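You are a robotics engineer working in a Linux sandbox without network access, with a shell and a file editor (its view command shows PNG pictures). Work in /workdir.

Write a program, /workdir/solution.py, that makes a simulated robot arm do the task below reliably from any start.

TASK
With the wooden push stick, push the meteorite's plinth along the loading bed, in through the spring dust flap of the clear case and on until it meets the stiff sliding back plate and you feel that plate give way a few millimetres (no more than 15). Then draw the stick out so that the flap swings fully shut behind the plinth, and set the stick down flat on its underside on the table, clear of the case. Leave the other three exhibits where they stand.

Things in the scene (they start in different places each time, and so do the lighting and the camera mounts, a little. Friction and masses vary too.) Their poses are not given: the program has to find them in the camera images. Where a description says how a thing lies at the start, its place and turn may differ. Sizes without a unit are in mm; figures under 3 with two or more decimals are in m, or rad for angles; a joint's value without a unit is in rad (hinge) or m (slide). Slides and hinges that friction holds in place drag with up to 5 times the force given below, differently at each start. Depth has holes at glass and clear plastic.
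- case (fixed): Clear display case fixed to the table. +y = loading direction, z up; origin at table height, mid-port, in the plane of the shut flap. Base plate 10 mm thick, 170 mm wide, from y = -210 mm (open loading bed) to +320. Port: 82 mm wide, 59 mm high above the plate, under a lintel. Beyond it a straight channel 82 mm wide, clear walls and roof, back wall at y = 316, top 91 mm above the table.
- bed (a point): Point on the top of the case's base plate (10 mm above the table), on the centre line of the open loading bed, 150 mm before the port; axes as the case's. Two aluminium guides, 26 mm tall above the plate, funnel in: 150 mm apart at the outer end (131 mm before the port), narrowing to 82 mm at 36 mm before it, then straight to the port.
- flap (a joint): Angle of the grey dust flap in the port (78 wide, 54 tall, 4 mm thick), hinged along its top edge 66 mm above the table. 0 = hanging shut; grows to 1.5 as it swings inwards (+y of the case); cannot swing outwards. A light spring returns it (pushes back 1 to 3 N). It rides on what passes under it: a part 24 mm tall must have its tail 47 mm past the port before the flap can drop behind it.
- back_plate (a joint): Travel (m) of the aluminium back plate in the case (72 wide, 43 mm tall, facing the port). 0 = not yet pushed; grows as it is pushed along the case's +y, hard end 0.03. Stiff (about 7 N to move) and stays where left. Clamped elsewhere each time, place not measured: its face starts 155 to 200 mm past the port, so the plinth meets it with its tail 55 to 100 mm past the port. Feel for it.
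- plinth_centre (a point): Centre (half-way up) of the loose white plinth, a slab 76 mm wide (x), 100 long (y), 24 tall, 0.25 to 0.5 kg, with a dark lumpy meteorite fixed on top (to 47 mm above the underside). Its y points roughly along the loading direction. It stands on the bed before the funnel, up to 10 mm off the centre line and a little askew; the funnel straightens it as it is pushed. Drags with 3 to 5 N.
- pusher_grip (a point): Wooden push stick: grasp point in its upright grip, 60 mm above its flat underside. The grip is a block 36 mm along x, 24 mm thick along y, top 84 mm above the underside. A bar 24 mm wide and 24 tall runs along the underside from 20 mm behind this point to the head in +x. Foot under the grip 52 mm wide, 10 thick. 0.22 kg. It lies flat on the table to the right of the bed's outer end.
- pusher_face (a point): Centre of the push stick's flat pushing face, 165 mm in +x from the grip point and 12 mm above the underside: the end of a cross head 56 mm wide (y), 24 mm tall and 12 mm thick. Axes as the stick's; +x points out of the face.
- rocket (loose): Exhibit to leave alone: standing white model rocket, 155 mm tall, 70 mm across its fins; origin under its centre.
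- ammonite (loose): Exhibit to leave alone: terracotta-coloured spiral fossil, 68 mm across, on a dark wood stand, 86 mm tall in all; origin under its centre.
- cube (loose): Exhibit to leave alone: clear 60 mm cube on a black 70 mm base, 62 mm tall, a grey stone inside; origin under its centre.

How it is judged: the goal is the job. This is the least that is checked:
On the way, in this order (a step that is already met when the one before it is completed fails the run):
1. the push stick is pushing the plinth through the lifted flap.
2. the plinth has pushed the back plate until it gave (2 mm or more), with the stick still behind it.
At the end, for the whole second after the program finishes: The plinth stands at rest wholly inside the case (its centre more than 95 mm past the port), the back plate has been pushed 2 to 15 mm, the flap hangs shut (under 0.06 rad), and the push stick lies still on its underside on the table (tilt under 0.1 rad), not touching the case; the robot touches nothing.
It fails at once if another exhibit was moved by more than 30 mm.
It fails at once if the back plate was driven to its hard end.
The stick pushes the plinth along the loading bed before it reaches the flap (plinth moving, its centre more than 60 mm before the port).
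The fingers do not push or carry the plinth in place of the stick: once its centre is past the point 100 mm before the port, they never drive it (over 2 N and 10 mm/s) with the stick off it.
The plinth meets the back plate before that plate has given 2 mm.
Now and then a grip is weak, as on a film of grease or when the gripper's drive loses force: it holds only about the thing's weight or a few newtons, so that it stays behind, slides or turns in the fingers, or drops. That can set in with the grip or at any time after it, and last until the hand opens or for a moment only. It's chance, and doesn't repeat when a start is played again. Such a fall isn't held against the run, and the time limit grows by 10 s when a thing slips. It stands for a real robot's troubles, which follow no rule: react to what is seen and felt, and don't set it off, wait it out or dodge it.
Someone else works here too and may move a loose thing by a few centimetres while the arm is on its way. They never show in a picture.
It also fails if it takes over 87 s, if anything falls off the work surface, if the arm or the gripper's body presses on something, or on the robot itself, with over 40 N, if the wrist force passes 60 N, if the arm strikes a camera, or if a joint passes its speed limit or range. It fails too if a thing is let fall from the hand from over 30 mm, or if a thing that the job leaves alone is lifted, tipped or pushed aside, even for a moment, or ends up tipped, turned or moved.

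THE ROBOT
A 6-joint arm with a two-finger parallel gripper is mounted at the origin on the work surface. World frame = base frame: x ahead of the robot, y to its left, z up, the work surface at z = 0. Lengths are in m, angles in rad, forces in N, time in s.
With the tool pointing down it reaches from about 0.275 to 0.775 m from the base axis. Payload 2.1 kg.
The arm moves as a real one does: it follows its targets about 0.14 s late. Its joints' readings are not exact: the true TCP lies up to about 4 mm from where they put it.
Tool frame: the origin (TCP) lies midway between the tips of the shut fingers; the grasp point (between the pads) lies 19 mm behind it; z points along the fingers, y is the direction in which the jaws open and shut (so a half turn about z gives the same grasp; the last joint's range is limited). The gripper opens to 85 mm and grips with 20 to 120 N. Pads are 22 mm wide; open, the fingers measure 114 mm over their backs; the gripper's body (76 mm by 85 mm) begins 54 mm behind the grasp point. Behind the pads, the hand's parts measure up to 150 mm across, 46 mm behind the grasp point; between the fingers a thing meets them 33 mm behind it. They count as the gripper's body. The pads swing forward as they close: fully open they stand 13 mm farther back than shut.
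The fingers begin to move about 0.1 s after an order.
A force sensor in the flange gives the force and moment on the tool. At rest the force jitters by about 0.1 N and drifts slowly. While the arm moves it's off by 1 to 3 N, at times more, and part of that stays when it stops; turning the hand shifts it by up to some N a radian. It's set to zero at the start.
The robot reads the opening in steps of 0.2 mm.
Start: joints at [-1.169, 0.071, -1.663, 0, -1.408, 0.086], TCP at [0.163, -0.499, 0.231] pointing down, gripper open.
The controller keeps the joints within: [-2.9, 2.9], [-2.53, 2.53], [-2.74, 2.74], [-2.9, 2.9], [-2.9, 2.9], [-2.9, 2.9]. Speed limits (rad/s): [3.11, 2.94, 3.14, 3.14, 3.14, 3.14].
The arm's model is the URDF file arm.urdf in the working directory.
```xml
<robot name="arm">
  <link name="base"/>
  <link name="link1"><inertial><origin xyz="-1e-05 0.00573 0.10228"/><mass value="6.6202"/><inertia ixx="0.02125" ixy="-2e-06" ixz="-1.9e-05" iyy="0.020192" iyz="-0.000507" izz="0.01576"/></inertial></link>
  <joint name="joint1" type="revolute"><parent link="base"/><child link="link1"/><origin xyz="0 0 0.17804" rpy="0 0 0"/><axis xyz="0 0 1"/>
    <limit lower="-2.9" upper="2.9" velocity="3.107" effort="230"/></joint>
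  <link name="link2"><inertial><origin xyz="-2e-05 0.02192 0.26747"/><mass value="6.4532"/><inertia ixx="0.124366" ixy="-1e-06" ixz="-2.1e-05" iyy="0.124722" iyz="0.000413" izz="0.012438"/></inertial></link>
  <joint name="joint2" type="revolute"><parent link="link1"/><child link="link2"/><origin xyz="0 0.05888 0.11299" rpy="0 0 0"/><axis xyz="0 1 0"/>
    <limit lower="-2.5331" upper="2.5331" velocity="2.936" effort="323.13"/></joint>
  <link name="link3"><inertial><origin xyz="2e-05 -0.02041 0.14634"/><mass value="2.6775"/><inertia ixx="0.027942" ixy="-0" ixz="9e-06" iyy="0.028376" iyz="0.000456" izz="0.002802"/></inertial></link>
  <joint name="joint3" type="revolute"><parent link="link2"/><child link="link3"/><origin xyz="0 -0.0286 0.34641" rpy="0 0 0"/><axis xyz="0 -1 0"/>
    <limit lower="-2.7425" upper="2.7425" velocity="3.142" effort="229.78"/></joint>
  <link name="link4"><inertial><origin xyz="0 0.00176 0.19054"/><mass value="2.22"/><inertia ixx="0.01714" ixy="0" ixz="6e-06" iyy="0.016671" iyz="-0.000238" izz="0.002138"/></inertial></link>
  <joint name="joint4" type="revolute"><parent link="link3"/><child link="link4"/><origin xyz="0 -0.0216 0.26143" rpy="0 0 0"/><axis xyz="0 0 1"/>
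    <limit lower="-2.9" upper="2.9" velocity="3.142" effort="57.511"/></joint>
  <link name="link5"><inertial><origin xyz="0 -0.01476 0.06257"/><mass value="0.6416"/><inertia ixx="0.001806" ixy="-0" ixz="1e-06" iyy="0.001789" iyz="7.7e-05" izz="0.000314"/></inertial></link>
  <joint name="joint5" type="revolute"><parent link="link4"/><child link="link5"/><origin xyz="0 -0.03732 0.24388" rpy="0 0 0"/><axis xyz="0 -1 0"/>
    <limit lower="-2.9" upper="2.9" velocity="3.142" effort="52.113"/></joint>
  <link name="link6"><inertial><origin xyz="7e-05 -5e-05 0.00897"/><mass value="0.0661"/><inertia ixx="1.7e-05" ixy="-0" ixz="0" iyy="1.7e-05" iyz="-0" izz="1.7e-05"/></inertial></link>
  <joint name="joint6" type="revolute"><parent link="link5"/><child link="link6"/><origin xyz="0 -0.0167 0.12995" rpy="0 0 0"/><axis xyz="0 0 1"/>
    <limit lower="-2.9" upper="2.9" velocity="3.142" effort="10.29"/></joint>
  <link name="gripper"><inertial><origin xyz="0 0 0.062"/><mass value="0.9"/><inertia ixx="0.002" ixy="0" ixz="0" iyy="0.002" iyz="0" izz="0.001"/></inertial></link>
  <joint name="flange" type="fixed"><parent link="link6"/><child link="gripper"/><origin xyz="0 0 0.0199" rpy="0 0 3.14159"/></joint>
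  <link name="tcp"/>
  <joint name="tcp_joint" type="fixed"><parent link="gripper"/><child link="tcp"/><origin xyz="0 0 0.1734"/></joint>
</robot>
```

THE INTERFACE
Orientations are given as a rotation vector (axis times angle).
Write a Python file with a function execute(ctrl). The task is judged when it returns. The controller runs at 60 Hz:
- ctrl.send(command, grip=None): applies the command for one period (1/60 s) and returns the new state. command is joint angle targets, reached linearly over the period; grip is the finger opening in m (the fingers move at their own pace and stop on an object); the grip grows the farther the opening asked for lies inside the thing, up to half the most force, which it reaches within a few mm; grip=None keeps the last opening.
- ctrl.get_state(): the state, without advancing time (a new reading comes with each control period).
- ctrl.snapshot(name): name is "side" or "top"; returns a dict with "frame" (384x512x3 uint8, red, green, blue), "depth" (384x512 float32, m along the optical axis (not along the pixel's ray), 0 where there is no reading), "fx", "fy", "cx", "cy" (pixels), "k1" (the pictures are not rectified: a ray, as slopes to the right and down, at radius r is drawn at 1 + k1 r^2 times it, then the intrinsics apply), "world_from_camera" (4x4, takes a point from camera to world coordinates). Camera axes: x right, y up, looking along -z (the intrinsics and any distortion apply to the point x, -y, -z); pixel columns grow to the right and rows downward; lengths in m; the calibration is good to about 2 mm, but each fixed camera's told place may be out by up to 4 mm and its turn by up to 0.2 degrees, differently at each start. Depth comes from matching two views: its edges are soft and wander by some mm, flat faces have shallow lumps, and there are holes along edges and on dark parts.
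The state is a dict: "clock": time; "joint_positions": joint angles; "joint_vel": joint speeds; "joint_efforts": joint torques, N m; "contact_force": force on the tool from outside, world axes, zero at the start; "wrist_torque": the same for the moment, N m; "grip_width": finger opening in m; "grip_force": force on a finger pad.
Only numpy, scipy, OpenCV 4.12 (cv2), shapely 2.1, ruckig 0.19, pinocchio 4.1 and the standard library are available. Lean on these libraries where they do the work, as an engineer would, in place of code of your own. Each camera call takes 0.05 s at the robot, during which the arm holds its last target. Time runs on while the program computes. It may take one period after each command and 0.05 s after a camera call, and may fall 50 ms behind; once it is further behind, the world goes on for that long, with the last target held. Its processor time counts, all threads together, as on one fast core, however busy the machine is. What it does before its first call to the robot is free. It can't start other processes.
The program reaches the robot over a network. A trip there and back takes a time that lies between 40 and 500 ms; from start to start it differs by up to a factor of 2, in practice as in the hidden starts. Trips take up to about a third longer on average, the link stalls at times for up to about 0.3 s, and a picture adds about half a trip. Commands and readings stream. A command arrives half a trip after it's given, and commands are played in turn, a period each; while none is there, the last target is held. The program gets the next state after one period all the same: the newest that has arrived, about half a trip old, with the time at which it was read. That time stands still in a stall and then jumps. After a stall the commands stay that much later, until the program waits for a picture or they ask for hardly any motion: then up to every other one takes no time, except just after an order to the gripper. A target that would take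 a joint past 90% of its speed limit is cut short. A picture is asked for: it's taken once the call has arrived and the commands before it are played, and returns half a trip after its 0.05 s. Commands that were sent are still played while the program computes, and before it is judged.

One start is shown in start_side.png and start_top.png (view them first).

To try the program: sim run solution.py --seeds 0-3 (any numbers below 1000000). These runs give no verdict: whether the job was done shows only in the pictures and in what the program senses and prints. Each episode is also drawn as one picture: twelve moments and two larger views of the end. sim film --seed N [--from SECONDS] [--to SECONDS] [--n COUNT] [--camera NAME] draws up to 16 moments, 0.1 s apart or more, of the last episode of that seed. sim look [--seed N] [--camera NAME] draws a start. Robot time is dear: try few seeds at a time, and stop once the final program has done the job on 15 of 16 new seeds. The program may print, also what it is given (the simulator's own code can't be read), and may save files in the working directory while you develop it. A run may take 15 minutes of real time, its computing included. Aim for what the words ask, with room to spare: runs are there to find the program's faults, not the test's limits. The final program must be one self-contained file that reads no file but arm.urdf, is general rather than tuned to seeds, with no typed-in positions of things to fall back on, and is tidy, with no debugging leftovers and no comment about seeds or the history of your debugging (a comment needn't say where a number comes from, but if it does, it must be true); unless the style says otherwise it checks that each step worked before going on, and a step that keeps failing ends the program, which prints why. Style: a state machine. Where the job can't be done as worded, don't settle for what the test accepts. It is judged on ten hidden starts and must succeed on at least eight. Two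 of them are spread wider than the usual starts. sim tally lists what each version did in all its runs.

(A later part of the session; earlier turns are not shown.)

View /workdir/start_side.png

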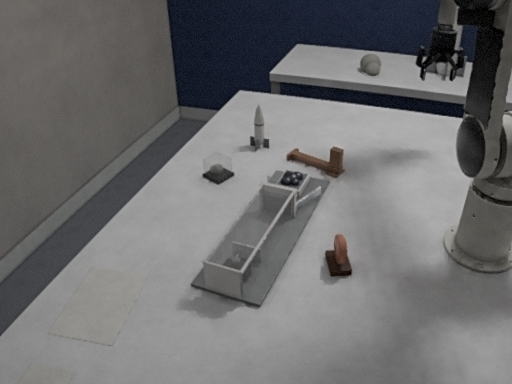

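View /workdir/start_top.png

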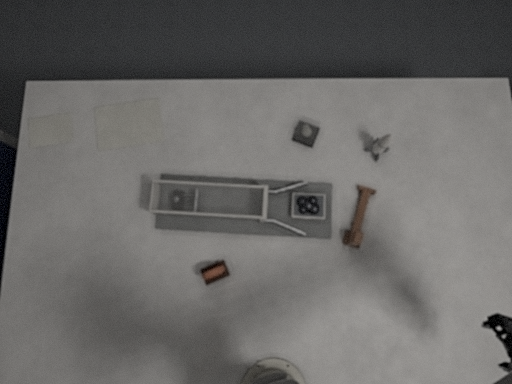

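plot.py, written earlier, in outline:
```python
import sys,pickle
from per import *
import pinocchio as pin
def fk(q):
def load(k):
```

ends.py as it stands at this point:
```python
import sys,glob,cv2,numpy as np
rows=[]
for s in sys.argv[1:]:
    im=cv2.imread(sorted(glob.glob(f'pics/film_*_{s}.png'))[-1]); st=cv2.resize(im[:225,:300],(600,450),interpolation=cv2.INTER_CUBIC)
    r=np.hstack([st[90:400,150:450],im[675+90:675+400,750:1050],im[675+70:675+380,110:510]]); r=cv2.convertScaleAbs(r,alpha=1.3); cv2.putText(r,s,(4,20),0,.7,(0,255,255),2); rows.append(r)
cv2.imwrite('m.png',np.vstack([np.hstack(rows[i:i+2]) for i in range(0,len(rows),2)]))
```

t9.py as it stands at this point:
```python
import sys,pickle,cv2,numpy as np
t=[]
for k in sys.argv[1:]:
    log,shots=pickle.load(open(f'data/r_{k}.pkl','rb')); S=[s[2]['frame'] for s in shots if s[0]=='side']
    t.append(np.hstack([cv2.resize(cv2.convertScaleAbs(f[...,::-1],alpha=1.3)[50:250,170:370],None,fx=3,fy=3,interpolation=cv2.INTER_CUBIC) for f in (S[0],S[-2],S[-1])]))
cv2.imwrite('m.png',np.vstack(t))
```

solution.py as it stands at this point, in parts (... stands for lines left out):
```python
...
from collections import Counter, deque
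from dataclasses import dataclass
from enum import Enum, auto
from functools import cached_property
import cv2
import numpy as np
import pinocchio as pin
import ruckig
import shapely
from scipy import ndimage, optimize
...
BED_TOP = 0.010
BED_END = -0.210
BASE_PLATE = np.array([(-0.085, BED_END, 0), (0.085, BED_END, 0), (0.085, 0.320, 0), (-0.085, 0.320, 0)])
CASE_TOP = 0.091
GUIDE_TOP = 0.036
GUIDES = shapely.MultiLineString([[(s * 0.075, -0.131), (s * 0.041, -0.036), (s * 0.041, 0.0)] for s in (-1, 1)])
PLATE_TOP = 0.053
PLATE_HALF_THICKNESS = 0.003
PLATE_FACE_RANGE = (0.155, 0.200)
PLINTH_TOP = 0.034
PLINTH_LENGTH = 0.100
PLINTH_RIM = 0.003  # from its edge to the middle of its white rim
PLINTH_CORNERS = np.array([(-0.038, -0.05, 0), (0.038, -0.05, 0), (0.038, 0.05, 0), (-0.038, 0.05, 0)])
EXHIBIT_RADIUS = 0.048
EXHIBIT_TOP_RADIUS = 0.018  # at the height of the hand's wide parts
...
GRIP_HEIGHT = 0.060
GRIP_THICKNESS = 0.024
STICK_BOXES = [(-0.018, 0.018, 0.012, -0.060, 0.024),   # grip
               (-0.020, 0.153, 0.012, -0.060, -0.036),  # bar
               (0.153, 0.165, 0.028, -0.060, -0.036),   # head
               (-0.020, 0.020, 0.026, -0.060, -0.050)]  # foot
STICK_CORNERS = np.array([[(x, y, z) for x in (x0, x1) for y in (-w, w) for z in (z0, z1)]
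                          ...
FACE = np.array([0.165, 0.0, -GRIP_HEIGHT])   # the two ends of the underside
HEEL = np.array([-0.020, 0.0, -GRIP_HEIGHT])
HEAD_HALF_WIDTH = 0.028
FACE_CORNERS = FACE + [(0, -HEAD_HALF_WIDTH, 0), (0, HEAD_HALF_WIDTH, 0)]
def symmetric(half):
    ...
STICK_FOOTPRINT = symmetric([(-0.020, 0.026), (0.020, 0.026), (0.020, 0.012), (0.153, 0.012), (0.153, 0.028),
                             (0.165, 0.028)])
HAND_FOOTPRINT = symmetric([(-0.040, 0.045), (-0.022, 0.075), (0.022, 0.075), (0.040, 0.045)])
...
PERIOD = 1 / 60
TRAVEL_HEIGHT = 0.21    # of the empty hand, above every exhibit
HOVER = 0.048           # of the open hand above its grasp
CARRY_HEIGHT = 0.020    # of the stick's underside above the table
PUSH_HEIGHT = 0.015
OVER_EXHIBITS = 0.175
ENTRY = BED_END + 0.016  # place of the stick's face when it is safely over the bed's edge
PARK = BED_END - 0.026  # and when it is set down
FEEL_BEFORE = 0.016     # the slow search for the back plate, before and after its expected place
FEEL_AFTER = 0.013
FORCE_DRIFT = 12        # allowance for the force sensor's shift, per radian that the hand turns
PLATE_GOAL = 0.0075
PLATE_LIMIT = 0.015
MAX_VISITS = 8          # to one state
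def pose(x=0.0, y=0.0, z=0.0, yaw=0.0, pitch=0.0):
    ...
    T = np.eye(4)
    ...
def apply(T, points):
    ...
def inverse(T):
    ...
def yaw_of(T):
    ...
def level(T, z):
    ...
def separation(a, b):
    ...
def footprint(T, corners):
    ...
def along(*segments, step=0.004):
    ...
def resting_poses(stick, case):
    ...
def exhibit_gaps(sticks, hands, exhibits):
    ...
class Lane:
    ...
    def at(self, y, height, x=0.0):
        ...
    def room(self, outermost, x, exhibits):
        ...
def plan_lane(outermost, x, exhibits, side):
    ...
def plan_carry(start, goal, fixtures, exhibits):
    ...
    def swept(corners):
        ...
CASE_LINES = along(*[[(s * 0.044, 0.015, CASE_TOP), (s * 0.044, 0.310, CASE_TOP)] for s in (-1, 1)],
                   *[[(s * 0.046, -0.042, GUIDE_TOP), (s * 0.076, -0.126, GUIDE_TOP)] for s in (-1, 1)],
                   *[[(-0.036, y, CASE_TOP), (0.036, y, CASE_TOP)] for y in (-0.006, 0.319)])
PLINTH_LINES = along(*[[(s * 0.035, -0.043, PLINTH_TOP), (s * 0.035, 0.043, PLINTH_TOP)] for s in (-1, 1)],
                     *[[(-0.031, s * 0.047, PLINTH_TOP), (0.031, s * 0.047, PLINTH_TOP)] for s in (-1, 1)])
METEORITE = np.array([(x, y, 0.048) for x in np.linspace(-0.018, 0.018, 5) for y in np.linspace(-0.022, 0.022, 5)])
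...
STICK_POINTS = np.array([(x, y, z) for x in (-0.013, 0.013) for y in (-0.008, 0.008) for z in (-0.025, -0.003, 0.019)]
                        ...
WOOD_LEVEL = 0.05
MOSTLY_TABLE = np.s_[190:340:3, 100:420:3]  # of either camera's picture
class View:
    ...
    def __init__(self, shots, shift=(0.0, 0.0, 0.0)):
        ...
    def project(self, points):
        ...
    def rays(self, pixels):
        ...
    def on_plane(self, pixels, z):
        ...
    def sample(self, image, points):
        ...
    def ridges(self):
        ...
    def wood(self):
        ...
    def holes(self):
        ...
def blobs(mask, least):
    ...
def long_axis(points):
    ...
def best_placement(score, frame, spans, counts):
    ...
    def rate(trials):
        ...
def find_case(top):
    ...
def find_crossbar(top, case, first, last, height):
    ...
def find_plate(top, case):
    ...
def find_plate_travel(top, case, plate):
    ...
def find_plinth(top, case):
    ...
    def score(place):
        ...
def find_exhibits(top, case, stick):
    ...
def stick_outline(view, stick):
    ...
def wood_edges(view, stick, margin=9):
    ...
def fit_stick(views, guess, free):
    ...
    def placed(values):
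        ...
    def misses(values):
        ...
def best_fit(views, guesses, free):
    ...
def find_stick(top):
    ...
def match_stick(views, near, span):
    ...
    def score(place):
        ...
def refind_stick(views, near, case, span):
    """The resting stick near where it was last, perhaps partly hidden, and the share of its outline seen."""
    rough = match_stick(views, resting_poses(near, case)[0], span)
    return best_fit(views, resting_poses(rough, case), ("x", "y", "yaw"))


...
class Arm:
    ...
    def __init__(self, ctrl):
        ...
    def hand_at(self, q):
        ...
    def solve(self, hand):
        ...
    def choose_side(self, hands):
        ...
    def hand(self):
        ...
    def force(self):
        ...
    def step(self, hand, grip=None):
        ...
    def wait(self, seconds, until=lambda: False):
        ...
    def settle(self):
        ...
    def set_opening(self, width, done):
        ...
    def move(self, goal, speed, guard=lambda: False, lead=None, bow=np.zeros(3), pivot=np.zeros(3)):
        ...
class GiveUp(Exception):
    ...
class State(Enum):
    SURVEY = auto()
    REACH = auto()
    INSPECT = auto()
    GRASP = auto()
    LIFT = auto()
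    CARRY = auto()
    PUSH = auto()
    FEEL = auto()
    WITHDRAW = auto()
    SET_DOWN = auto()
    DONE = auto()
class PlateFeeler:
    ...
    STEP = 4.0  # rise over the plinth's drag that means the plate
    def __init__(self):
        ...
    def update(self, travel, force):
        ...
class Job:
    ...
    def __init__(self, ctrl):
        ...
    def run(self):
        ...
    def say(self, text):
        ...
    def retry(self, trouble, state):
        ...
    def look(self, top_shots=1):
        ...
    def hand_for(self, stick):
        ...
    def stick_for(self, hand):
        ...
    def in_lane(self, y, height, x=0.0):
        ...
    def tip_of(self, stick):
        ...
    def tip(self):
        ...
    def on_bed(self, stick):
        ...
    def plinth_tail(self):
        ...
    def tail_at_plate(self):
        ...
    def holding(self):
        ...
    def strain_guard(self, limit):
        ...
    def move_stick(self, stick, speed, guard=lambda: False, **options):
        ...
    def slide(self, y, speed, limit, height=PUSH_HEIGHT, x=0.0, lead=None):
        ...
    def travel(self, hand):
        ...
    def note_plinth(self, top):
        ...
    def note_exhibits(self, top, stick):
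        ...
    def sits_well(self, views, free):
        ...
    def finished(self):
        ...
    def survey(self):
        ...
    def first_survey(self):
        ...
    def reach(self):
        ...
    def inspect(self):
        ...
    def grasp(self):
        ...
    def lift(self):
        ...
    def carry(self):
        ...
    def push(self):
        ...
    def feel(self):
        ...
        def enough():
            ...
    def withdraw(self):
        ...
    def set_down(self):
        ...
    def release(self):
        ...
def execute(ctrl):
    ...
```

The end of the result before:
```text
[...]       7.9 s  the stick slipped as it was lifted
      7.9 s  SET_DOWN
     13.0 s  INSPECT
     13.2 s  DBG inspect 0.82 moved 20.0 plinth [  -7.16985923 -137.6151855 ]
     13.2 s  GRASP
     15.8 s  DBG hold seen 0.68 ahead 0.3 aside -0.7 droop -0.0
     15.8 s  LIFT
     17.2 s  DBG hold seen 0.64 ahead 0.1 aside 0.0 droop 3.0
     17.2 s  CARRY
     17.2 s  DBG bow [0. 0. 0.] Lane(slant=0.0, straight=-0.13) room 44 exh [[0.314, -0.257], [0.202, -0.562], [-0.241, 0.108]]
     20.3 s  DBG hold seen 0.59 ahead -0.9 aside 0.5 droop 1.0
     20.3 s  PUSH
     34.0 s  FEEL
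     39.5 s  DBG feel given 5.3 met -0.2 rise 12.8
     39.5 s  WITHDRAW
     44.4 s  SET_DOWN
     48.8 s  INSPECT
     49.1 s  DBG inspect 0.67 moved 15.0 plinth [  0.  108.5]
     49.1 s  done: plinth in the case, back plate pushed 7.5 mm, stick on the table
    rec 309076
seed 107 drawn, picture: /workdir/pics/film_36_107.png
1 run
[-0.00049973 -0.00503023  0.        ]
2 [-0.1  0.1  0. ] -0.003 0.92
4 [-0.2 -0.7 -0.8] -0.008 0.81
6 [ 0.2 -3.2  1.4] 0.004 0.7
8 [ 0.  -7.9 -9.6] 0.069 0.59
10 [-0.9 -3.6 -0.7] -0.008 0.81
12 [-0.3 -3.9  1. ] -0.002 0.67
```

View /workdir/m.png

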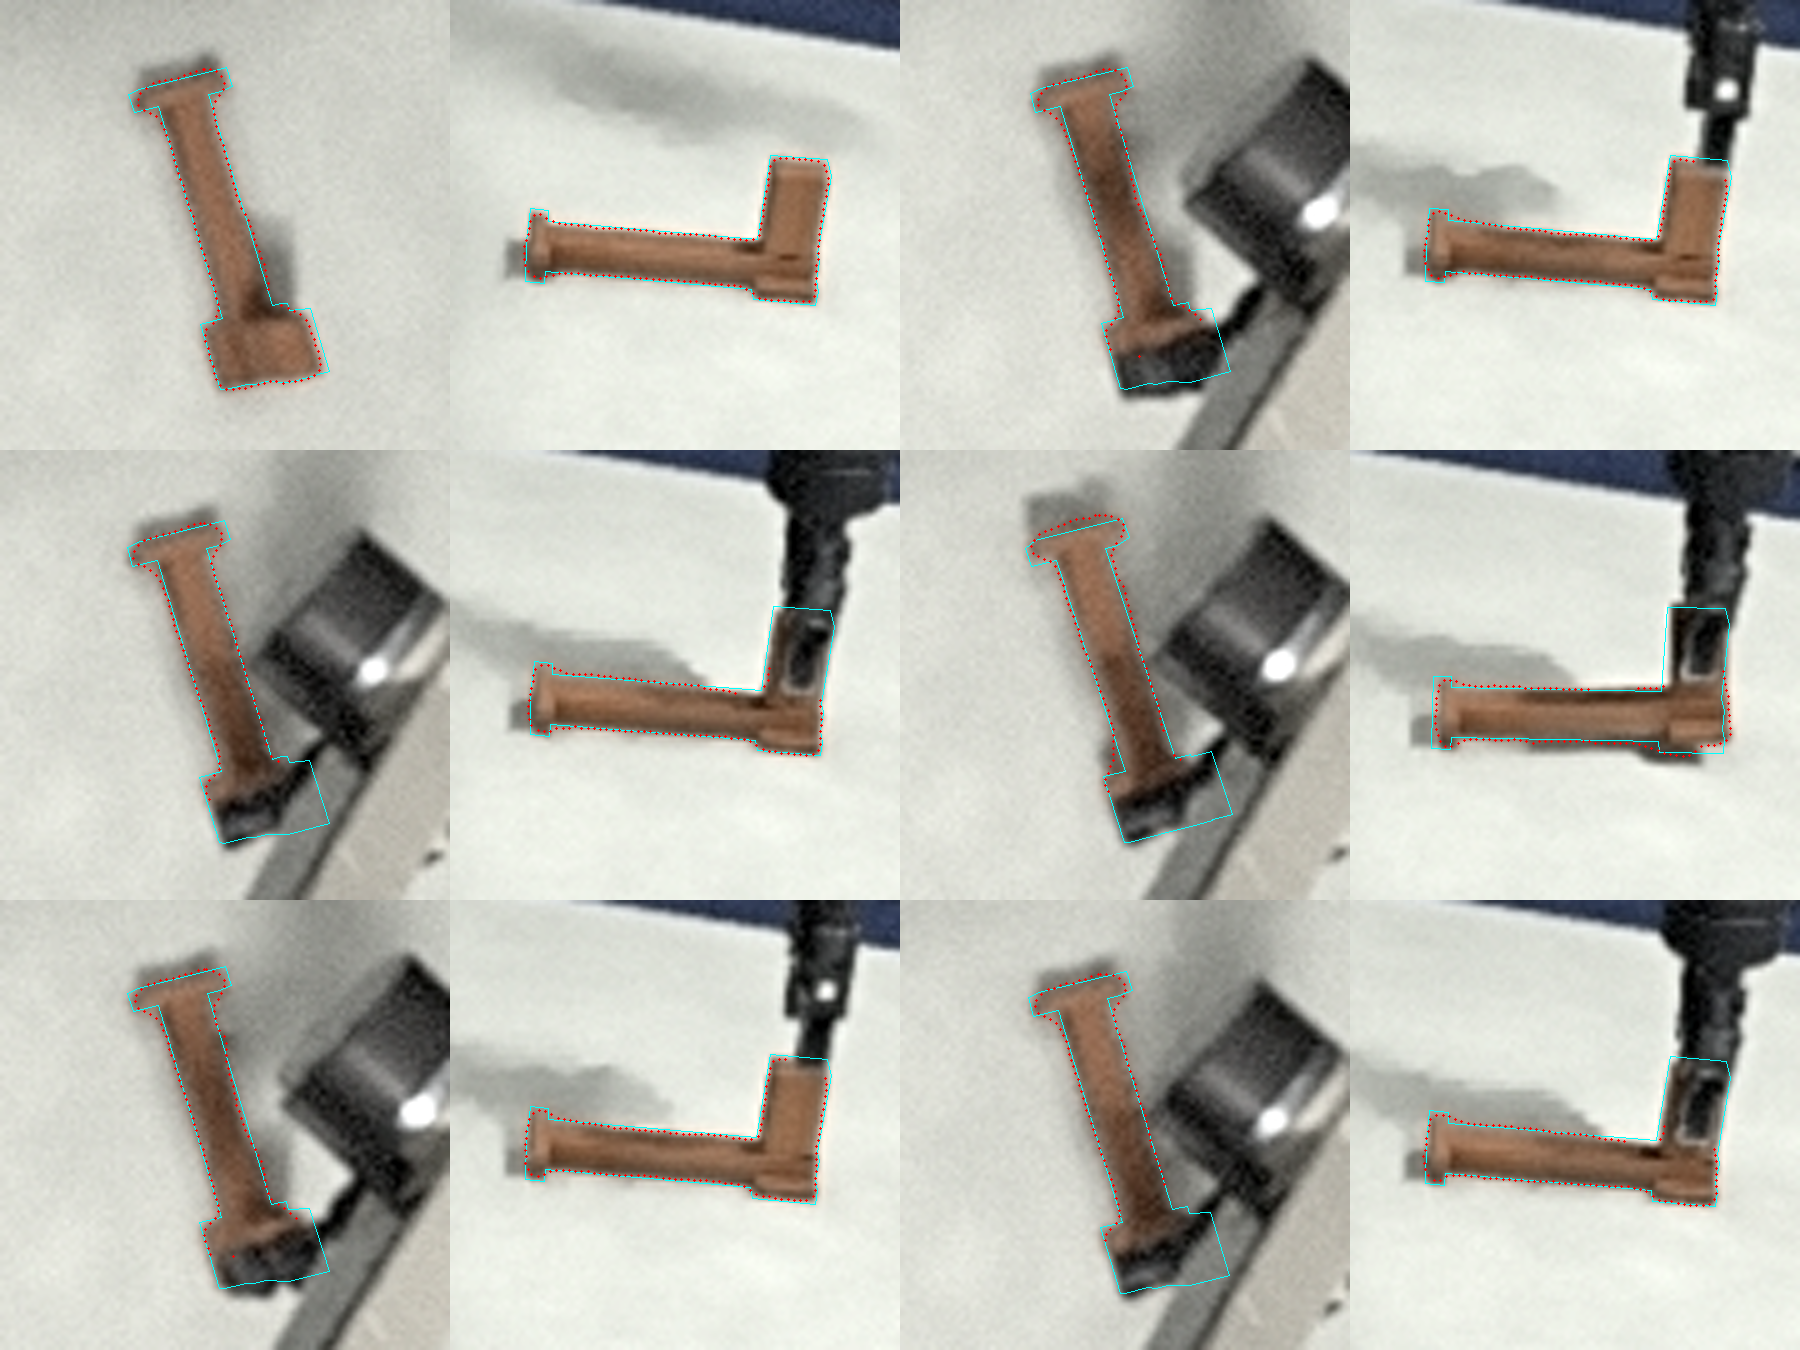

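```bash
cd /workdir; cat > t10.py <<'E'
import glob,pickle,time
from solution import *
from plot import fk
tool=pose(z=-0.019) @ np.diag([-1.0, 1.0, -1.0, 1.0]); rng=np.random.default_rng(0)
for f in sorted(glob.glob('data/r_*.pkl')):
    log,shots=pickle.load(open(f,'rb'))
    if len(shots)<12 or shots[1][0]!='top': continue
    top=View([shots[0][2],shots[1][2]]); case=find_case(top); st=find_stick(top); sd=View([shots[2][2]]); s2,_=fit_stick([sd],st,("x","y","yaw")); d=(st-s2)[:3,3]; r=st[:3,3]-sd.origin; sh=d-r*(d@r)/(r@r)
    views=[View([shots[-2][2]]),View([shots[-1][2]],sh)]; H=fk(log[shots[-1][1]-1][0])@inverse(tool)
    if np.cos(yaw_of(H)-1.2)<0: H=H@pose(yaw=np.pi)
    H=level(H,.06); ref,s0=fit_stick(views,H,("x","y","yaw")); out=[]; t=time.process_time()
    for i in range(16):
        k=.004 if i<8 else .03
        s,seen=refind_stick(views,ref@pose(*rng.uniform(-k,k,2),0,rng.uniform(-k,k)*5),case,.065); out.append((seen,separation(s,ref)*1e3))
    o=np.array(out); print(f,round(s0,2),'min seen',o[:8,0].min().round(2),o[8:,0].min().round(2),'max err',o[:8,1].max().round(1),o[8:,1].max().round(1),round((time.process_time()-t)/16,3))
E
OMP_NUM_THREADS=1 python3 t10.py
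```

```text
data/r_304159.pkl 0.76 min seen 0.63 0.62 max err 18.8 14.8 0.055
data/r_304561.pkl 0.75 min seen 0.75 0.75 max err 0.2 0.2 0.037
data/r_306699.pkl 0.71 min seen 0.7 0.7 max err 0.2 0.2 0.043
data/r_309076.pkl 0.68 min seen 0.37 0.37 max err 45.5 45.5 0.045
data/r_312464.pkl 0.64 min seen 0.6 0.6 max err 9.3 9.3 0.047
data/r_313511.pkl 0.75 min seen 0.73 0.74 max err 0.4 0.4 0.042
data/r_314075.pkl 0.8 min seen 0.8 0.8 max err 0.2 0.2 0.039
data/r_315292.pkl 0.79 min seen 0.79 0.79 max err 0.3 0.3 0.041
data/r_323945.pkl 0.72 min seen 0.72 0.68 max err 0.0 8.9 0.046
data/r_328389.pkl 0.74 min seen 0.62 0.62 max err 14.4 14.4 0.05
data/r_334883.pkl 0.84 min seen 0.85 0.85 max err 0.2 0.2 0.06
data/r_341139.pkl 0.79 min seen 0.79 0.79 max err 0.4 0.1 0.047
data/r_343051.pkl 0.76 min seen 0.76 0.76 max err 0.1 0.1 0.038
```

```bash
cd /workdir; python3 - <<'E'
for fn in ('solution.py','dbg_solution.py'):
    s=open(fn).read()
    a='''    return best_fit(views, resting_poses(rough, case), ("x", "y", "yaw"))
'''
    assert s.count(a)==1
    s=s.replace(a,'''    # With one end hidden, the rough match can be out along the stick's length.
    starts = [near] + [rough @ pose(x=x) for x in (-0.040, -0.020, 0.0, 0.020)]
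    stick, _ = best_fit(views, [resting_poses(start, case)[0] for start in starts], ("x", "y", "yaw"))
    return best_fit(views, resting_poses(stick, case), ("x", "y", "yaw"))
''')
    open(fn,'w').write(s)
E
OMP_NUM_THREADS=1 python3 t10.py
cat > t11.py <<'E'
import glob,pickle,time
from solution import *
from plot import fk
tool=pose(z=-0.019) @ np.diag([-1.0, 1.0, -1.0, 1.0]); rng=np.random.default_rng(0)
for k in (343051,315292,314075,334883):
    log,shots=pickle.load(open(f'data/r_{k}.pkl','rb'))
    top=View([shots[0][2],shots[1][2]]); case=find_case(top); st=find_stick(top); sd=View([shots[2][2]]); s2,_=fit_stick([sd],st,("x","y","yaw")); d=(st-s2)[:3,3]; r=st[:3,3]-sd.origin; sh=d-r*(d@r)/(r@r)
    for i in range(3,len(shots)):
        n=shots[i][1]
        if shots[i][0]!='side' or fk(log[n-1][0])[2,3]<.18: continue
        j=max(j for j in range(n) if log[j][1] is not None); H=fk(log[j][0])@inverse(tool)
        if np.cos(yaw_of(H)-1.2)<0: H=H@pose(yaw=np.pi)
        views=[View([shots[i-2][2],shots[i-1][2]]),View([shots[i][2]],sh)]; o=[]
        for _ in range(10):
            s,seen=refind_stick(views,H@pose(rng.uniform(-.03,.03),rng.uniform(-.01,.01),0,rng.uniform(-.1,.1)),case,.11); o.append([*apply(inverse(case)@s,FACE)*1e3,seen*100])
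        print(k,i,np.round(np.min(o,0)),np.round(np.max(o,0)))
E
OMP_NUM_THREADS=1 python3 t11.py
```

```text
data/r_304159.pkl 0.76 min seen 0.76 0.76 max err 0.5 0.4 0.178
data/r_304561.pkl 0.75 min seen 0.74 0.74 max err 0.1 0.1 0.159
data/r_306699.pkl 0.71 min seen 0.7 0.7 max err 0.3 0.7 0.168
data/r_309076.pkl 0.68 min seen 0.68 0.68 max err 0.0 0.0 0.175
data/r_312464.pkl 0.64 min seen 0.63 0.64 max err 0.4 0.4 0.161
data/r_313511.pkl 0.75 min seen 0.74 0.74 max err 0.2 0.4 0.179
data/r_314075.pkl 0.8 min seen 0.8 0.8 max err 0.2 0.2 0.167
data/r_315292.pkl 0.79 min seen 0.78 0.79 max err 0.3 0.2 0.173
data/r_323945.pkl 0.72 min seen 0.72 0.72 max err 0.0 0.0 0.196
data/r_328389.pkl 0.74 min seen 0.74 0.74 max err 0.1 0.3 0.232
data/r_334883.pkl 0.84 min seen 0.85 0.85 max err 0.3 0.2 0.17
data/r_341139.pkl 0.79 min seen 0.79 0.79 max err 0.1 0.1 0.183
data/r_343051.pkl 0.76 min seen 0.76 0.76 max err 0.1 0.1 0.172
343051 23 [-10.  86.  10.  36.] [-7. 86. 10. 38.]
343051 26 [-3. -4. 10. 55.] [-3. -4. 10. 55.]
315292 23 [ 4. 67. 10. 39.] [ 4. 67. 10. 39.]
314075 21 [  -5. -170.   13.   76.] [  -5. -169.   13.   76.]
334883 15 [  -0. -168.   13.   81.] [  -0. -168.   13.   82.]
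```

```bash
cd /workdir; sim run solution.py --seeds 200-207 | grep -vE "s  (SURVEY|REACH|INSPECT|GRASP|LIFT|CARRY|PUSH|FEEL|WITHDRAW|SET_DOWN)$|printed:|drawn"; python3 ends.py 200 201 202 203 204 205 206 207
```

View /workdir/m.png

```text
seed 200: ran (47.24 s, 0.48 s of it while the program computed)
  peaks (forces smoothed over 0.04 s; joint_speed as a share of its limit): {'wrist_N': 17.7, 'joint_speed': 0.27}
     34.7 s  felt the back plate give under 13 N
     44.8 s  done: plinth in the case, back plate pushed 6.8 mm, stick on the table
seed 201: ran (45.48 s, 0.42 s of it while the program computed)
  peaks (forces smoothed over 0.04 s; joint_speed as a share of its limit): {'wrist_N': 16.9, 'joint_speed': 0.29}
     33.3 s  felt the back plate give under 13 N
     43.1 s  done: plinth in the case, back plate pushed 7.0 mm, stick on the table
seed 202: ran (43.31 s, 0.36 s of it while the program computed)
  peaks (forces smoothed over 0.04 s; joint_speed as a share of its limit): {'wrist_N': 16.17, 'joint_speed': 0.28}
     31.5 s  felt the back plate give under 14 N
     41.0 s  done: plinth in the case, back plate pushed 5.5 mm, stick on the table
seed 203: ran (59.13 s, 0.78 s of it while the program computed)
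  peaks (forces smoothed over 0.04 s; joint_speed as a share of its limit): {'wrist_N': 21.98, 'joint_speed': 0.31}; upsets: ['pusher was moved 23 mm at 3.2 s']
      8.5 s  the stick was lost as it was lifted
     14.6 s  the stick slipped as it was lifted
     47.3 s  felt the back plate give under 11 N
     57.1 s  done: plinth in the case, back plate pushed 6.3 mm, stick on the table
seed 204: ran (42.18 s, 0.41 s of it while the program computed)
  peaks (forces smoothed over 0.04 s; joint_speed as a share of its limit): {'wrist_N': 18.54, 'joint_speed': 0.27}
     30.9 s  felt the back plate give under 13 N
     40.1 s  done: plinth in the case, back plate pushed 6.3 mm, stick on the table
seed 205: ran (45.43 s, 0.47 s of it while the program computed)
  peaks (forces smoothed over 0.04 s; joint_speed as a share of its limit): {'wrist_N': 20.04, 'joint_speed': 0.26}; upsets: ['pusher was moved 21 mm at 3.0 s']
     33.1 s  felt the back plate give under 13 N
     43.0 s  done: plinth in the case, back plate pushed 6.5 mm, stick on the table
seed 206: ran (44.46 s, 0.56 s of it while the program computed)
  peaks (forces smoothed over 0.04 s; joint_speed as a share of its limit): {'wrist_N': 22.19, 'joint_speed': 0.25}; upsets: ['pusher was moved 22 mm at 3.1 s']
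     32.7 s  felt the back plate give under 11 N
     42.2 s  done: plinth in the case, back plate pushed 7.0 mm, stick on the table
seed 207: ran (45.23 s, 0.51 s of it while the program computed)
  peaks (forces smoothed over 0.04 s; joint_speed as a share of its limit): {'wrist_N': 16.36, 'joint_speed': 0.27}; upsets: ['pusher was moved 16 mm at 2.5 s']
      9.7 s  entering at a slant of -0.2 rad to pass an exhibit
     32.6 s  felt the back plate give under 9 N
     43.0 s  done: plinth in the case, back plate pushed 6.8 mm, stick on the table
8 run
```

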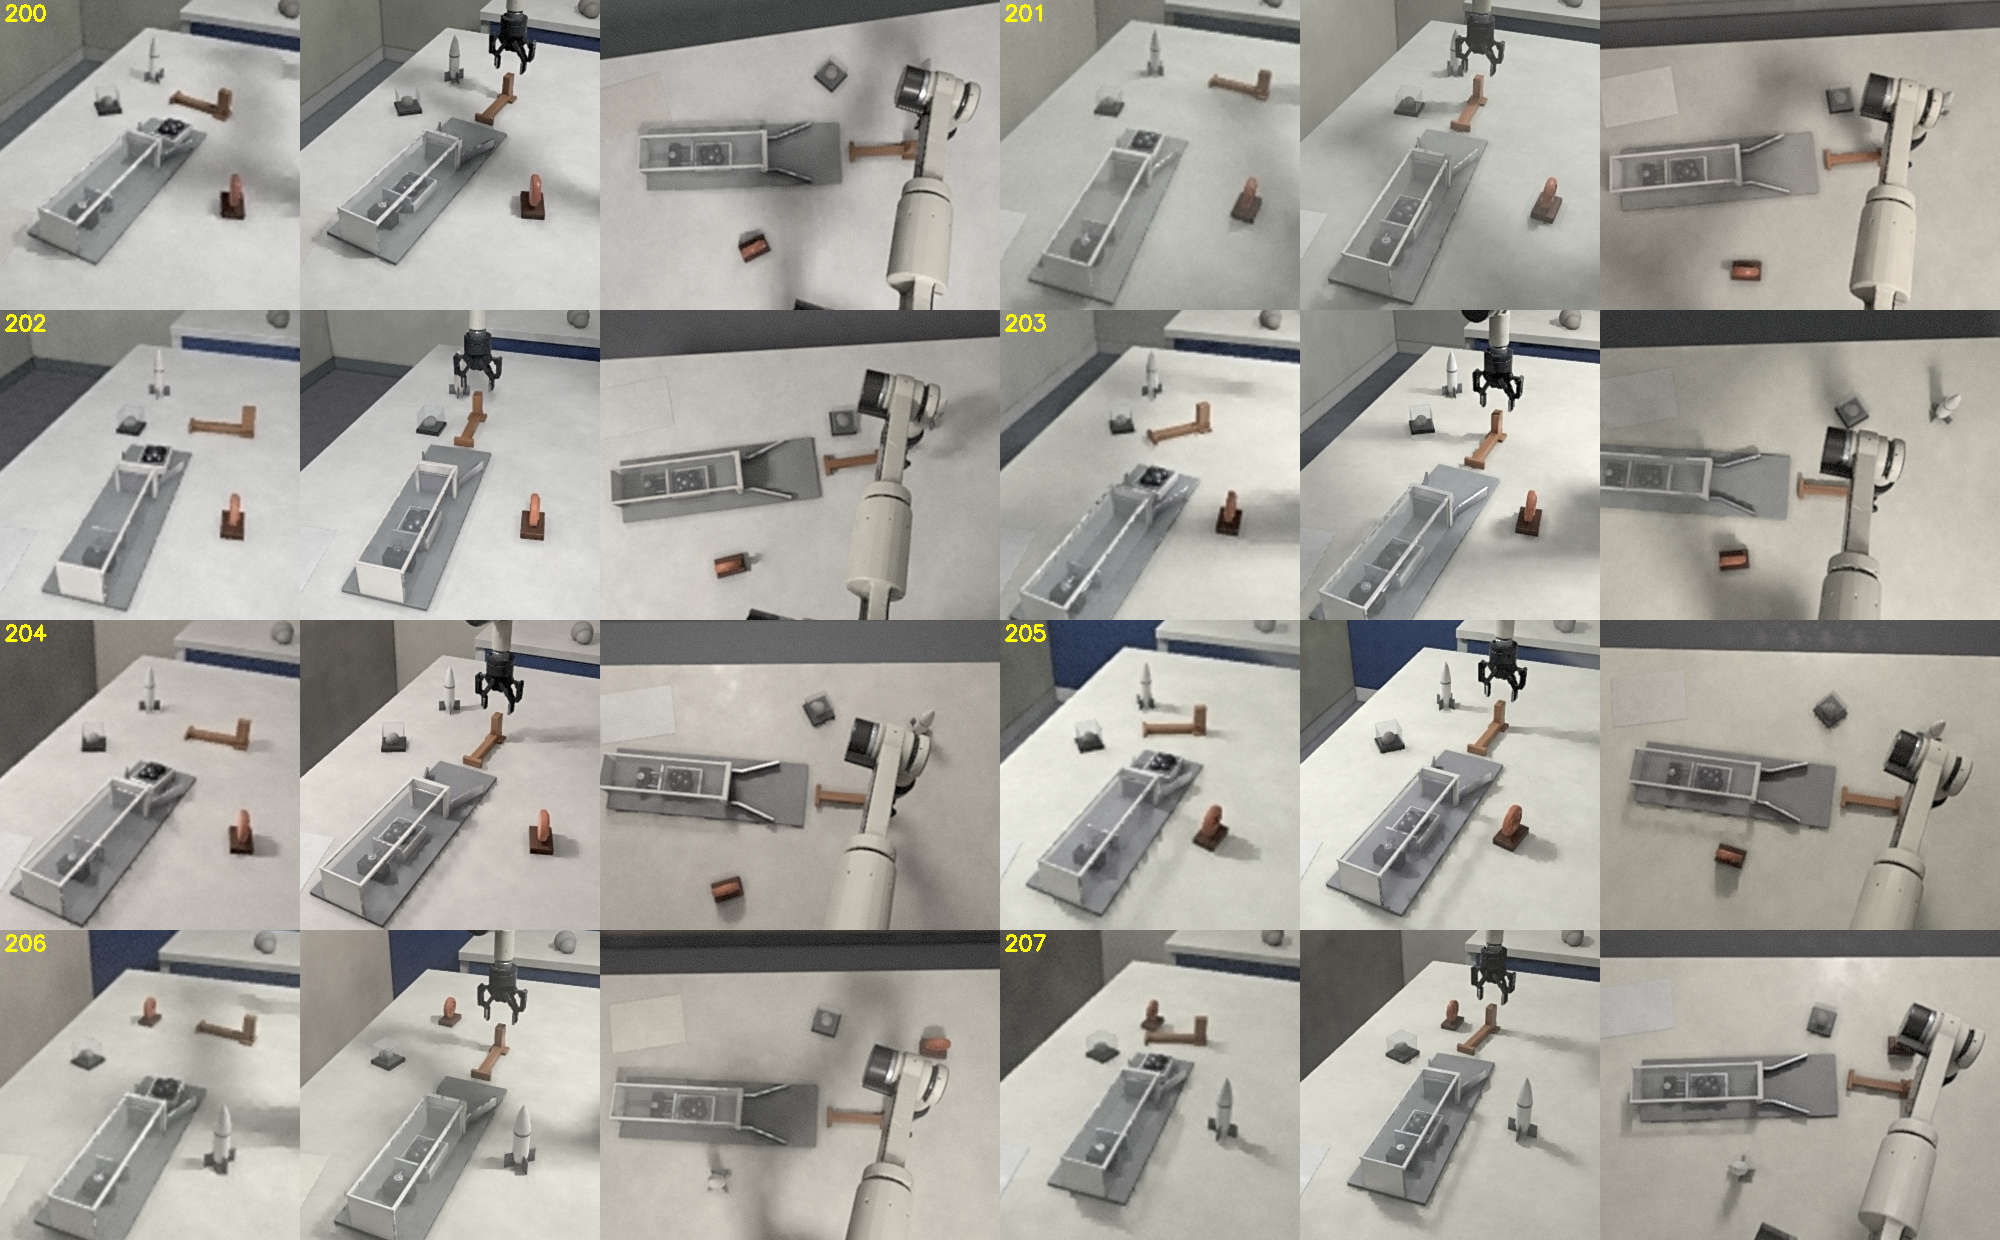

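```bash
cd /workdir; sim run solution.py --seeds 208-215 | grep -vE "s  (SURVEY|REACH|INSPECT|GRASP|LIFT|CARRY|PUSH|FEEL|WITHDRAW|SET_DOWN)$|printed:|drawn"; python3 ends.py 208 209 210 211 212 213 214 215
```

View /workdir/m.png

```text
seed 208: ran (46.62 s, 0.81 s of it while the program computed)
  peaks (forces smoothed over 0.04 s; joint_speed as a share of its limit): {'wrist_N': 14.75, 'joint_speed': 0.25}
     33.5 s  felt the back plate give under 13 N
     44.1 s  done: plinth in the case, back plate pushed 7.5 mm, stick on the table
seed 209: ran (42.83 s, 0.53 s of it while the program computed)
  peaks (forces smoothed over 0.04 s; joint_speed as a share of its limit): {'wrist_N': 13.97, 'joint_speed': 0.28}
     31.3 s  felt the back plate give under 11 N
     40.8 s  done: plinth in the case, back plate pushed 6.5 mm, stick on the table
seed 210: ran (45.66 s, 0.93 s of it while the program computed)
  peaks (forces smoothed over 0.04 s; joint_speed as a share of its limit): {'wrist_N': 13.76, 'joint_speed': 0.26}; upsets: ['pusher was moved 23 mm at 2.5 s']
     34.1 s  felt the back plate give under 13 N
     43.5 s  done: plinth in the case, back plate pushed 7.3 mm, stick on the table
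seed 211: ran (48.31 s, 0.44 s of it while the program computed)
  peaks (forces smoothed over 0.04 s; joint_speed as a share of its limit): {'wrist_N': 13.96, 'joint_speed': 0.27}; upsets: ['pusher was moved 22 mm at 3.1 s']
      9.8 s  entering at a slant of -0.3 rad to pass an exhibit
     35.0 s  felt the back plate give under 13 N
     46.0 s  done: plinth in the case, back plate pushed 6.5 mm, stick on the table
seed 212: ran (43.57 s, 0.48 s of it while the program computed)
  peaks (forces smoothed over 0.04 s; joint_speed as a share of its limit): {'wrist_N': 14.02, 'joint_speed': 0.3}
     31.6 s  felt the back plate give under 13 N
     41.2 s  done: plinth in the case, back plate pushed 6.5 mm, stick on the table
seed 213: ran (42.23 s, 0.55 s of it while the program computed)
  peaks (forces smoothed over 0.04 s; joint_speed as a share of its limit): {'wrist_N': 18.38, 'joint_speed': 0.36}
     30.5 s  felt the back plate give under 13 N
     40.1 s  done: plinth in the case, back plate pushed 6.8 mm, stick on the table
seed 214: ran (47.26 s, 0.56 s of it while the program computed)
  peaks (forces smoothed over 0.04 s; joint_speed as a share of its limit): {'wrist_N': 22.95, 'joint_speed': 0.3}; upsets: ['pusher was moved 24 mm at 2.7 s']
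     34.8 s  felt the back plate give under 14 N
     44.9 s  done: plinth in the case, back plate pushed 7.0 mm, stick on the table
seed 215: ran (43.89 s, 0.53 s of it while the program computed)
  peaks (forces smoothed over 0.04 s; joint_speed as a share of its limit): {'wrist_N': 15.36, 'joint_speed': 0.25}; upsets: ['pusher was moved 25 mm at 2.4 s']
     32.1 s  felt the back plate give under 9 N
     41.6 s  done: plinth in the case, back plate pushed 7.3 mm, stick on the table
8 run
```

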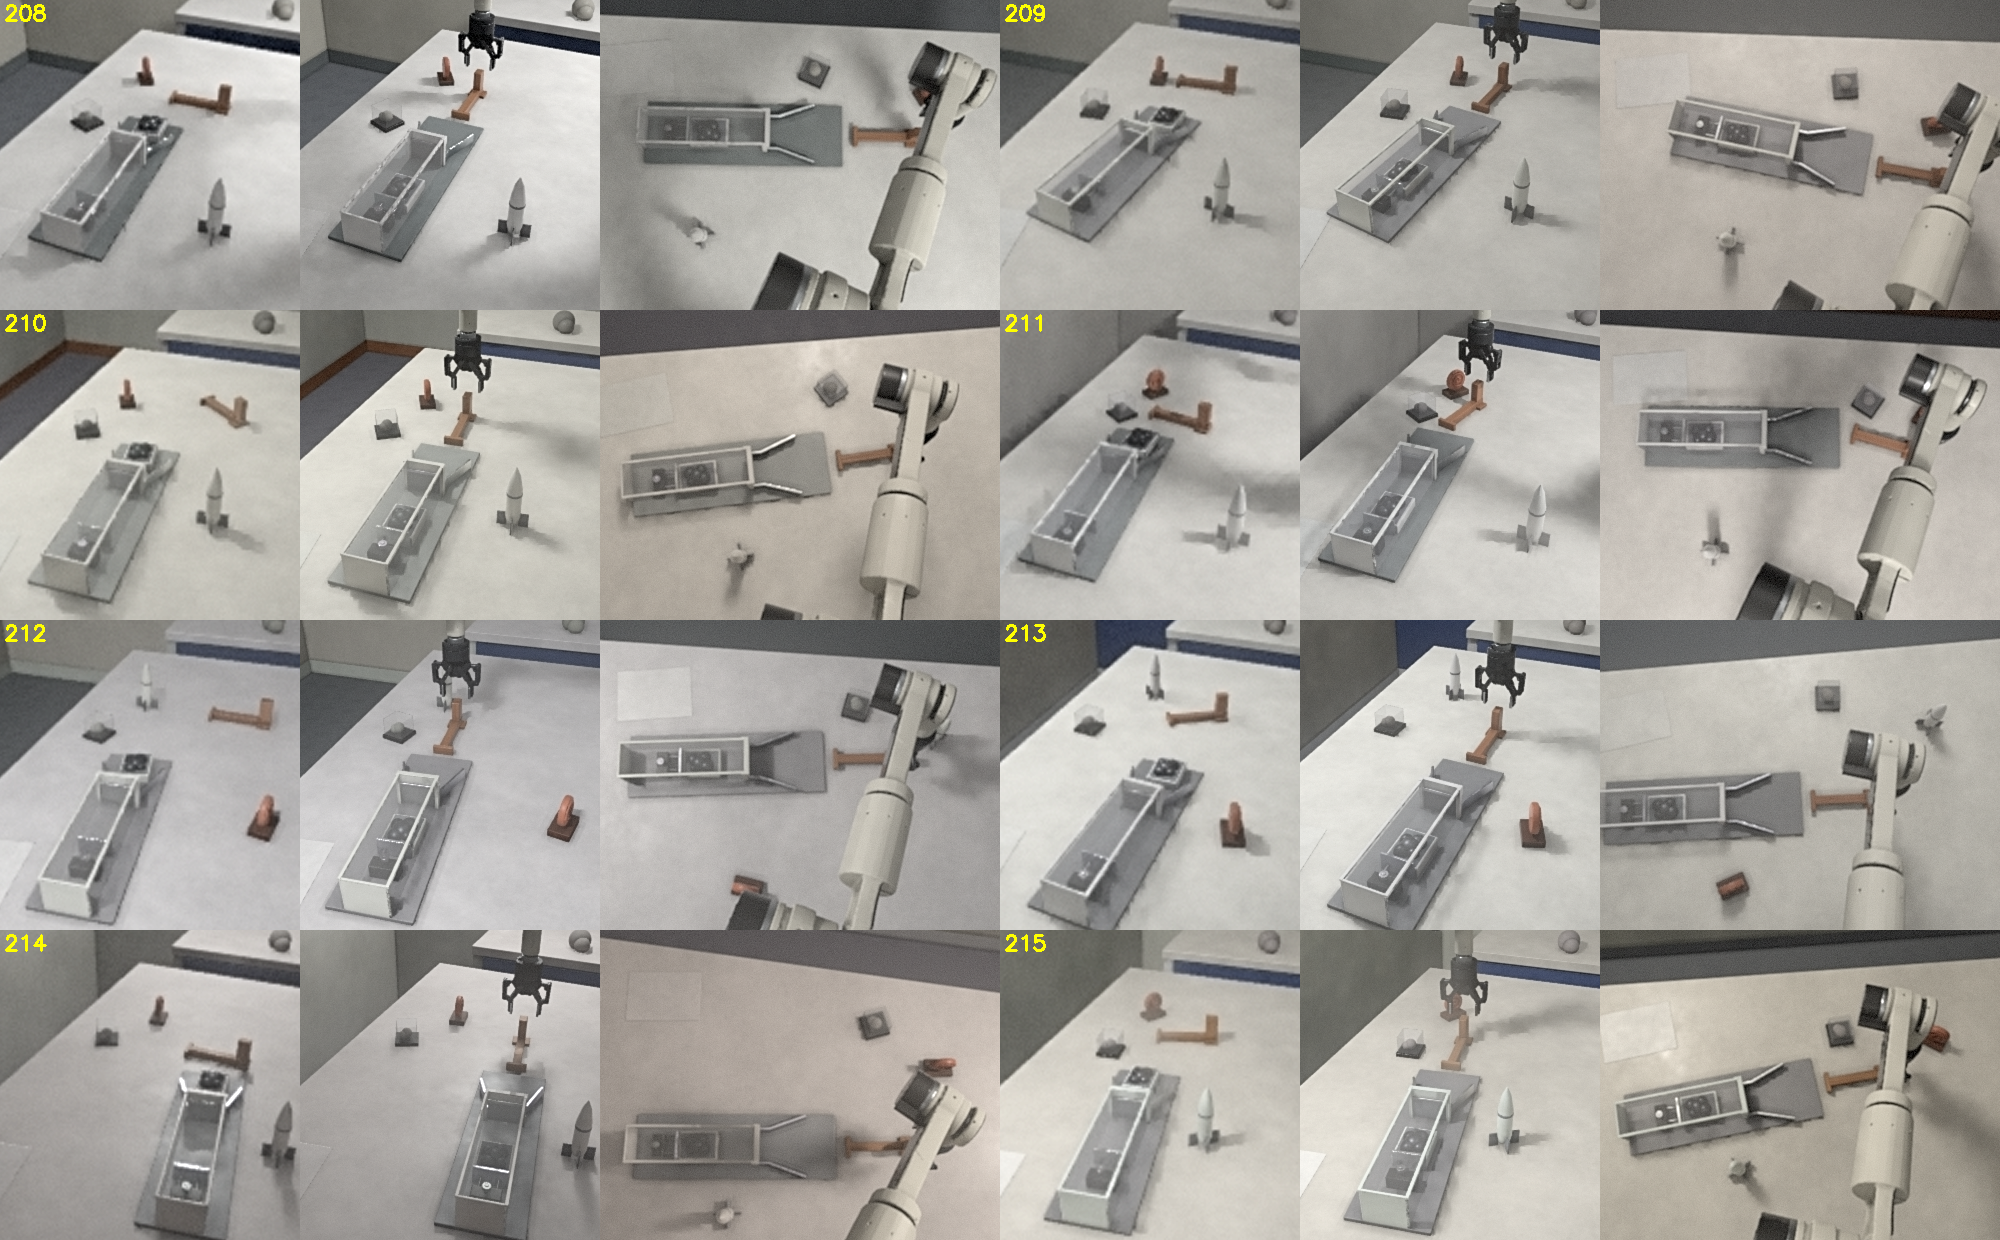

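```bash
cd /workdir; sim tally | tail -40; grep -nE "DBG|seed|open\(|pickle" solution.py; mkdir -p dev && mv t[0-9]*.py per.py exp*.py rec.py inj.py plot.py viz.py o.py grab.py ends.py dev.py dbg_solution.py log.txt data m.png m2.png p.png p0.png v0.png v3.png dev/; rm -rf __pycache__; ls; wc -l solution.py
```

```text
versions 1-2: 10 runs
version 3, dev.py: 4 runs, on seeds 1-4; peak wrist force 21 N, highest fall 0 mm, largest shift of a thing to be left alone 0 mm
version 4, dev.py: 1 runs, on seeds 2; peak wrist force 21 N, highest fall 3 mm, largest shift of a thing to be left alone 0 mm
version 5, dev.py: 1 runs, on seeds 5; peak wrist force 21 N, highest fall 0 mm, largest shift of a thing to be left alone 0 mm
version 6, dev.py: 1 runs, on seeds 6; peak wrist force 32 N, highest fall 3 mm, largest shift of a thing to be left alone 0 mm
version 7, dev.py: 1 runs, on seeds 7; peak wrist force 32 N, highest fall 0 mm, largest shift of a thing to be left alone 0 mm
version 8, dev.py: 4 runs, on seeds 8-11; peak wrist force 27 N, highest fall 0 mm, largest shift of a thing to be left alone 0 mm
version 9, dev.py: 3 runs, on seeds 7-9; peak wrist force 26 N, highest fall 0 mm, largest shift of a thing to be left alone 0 mm
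version 10, dev.py: 1 runs, on seeds 8; peak wrist force 18 N, highest fall 3 mm, largest shift of a thing to be left alone 0 mm
version 11, dev.py: 1 runs, on seeds 12; peak wrist force 21 N, highest fall 0 mm, largest shift of a thing to be left alone 0 mm
version 12, solution.py: 8 runs, on seeds 100-107; peak wrist force 22 N, highest fall 0 mm, largest shift of a thing to be left alone 0 mm
version 13, dev.py: 1 runs, on seeds 107; peak wrist force 21 N, highest fall 0 mm, largest shift of a thing to be left alone 0 mm
version 14, solution.py as it stands: 16 runs, on seeds 200-215; peak wrist force 23 N, highest fall 0 mm, largest shift of a thing to be left alone 0 mm
arm.urdf
dev
pics
solution.py
start_side.png
start_top.png
959 solution.py
```

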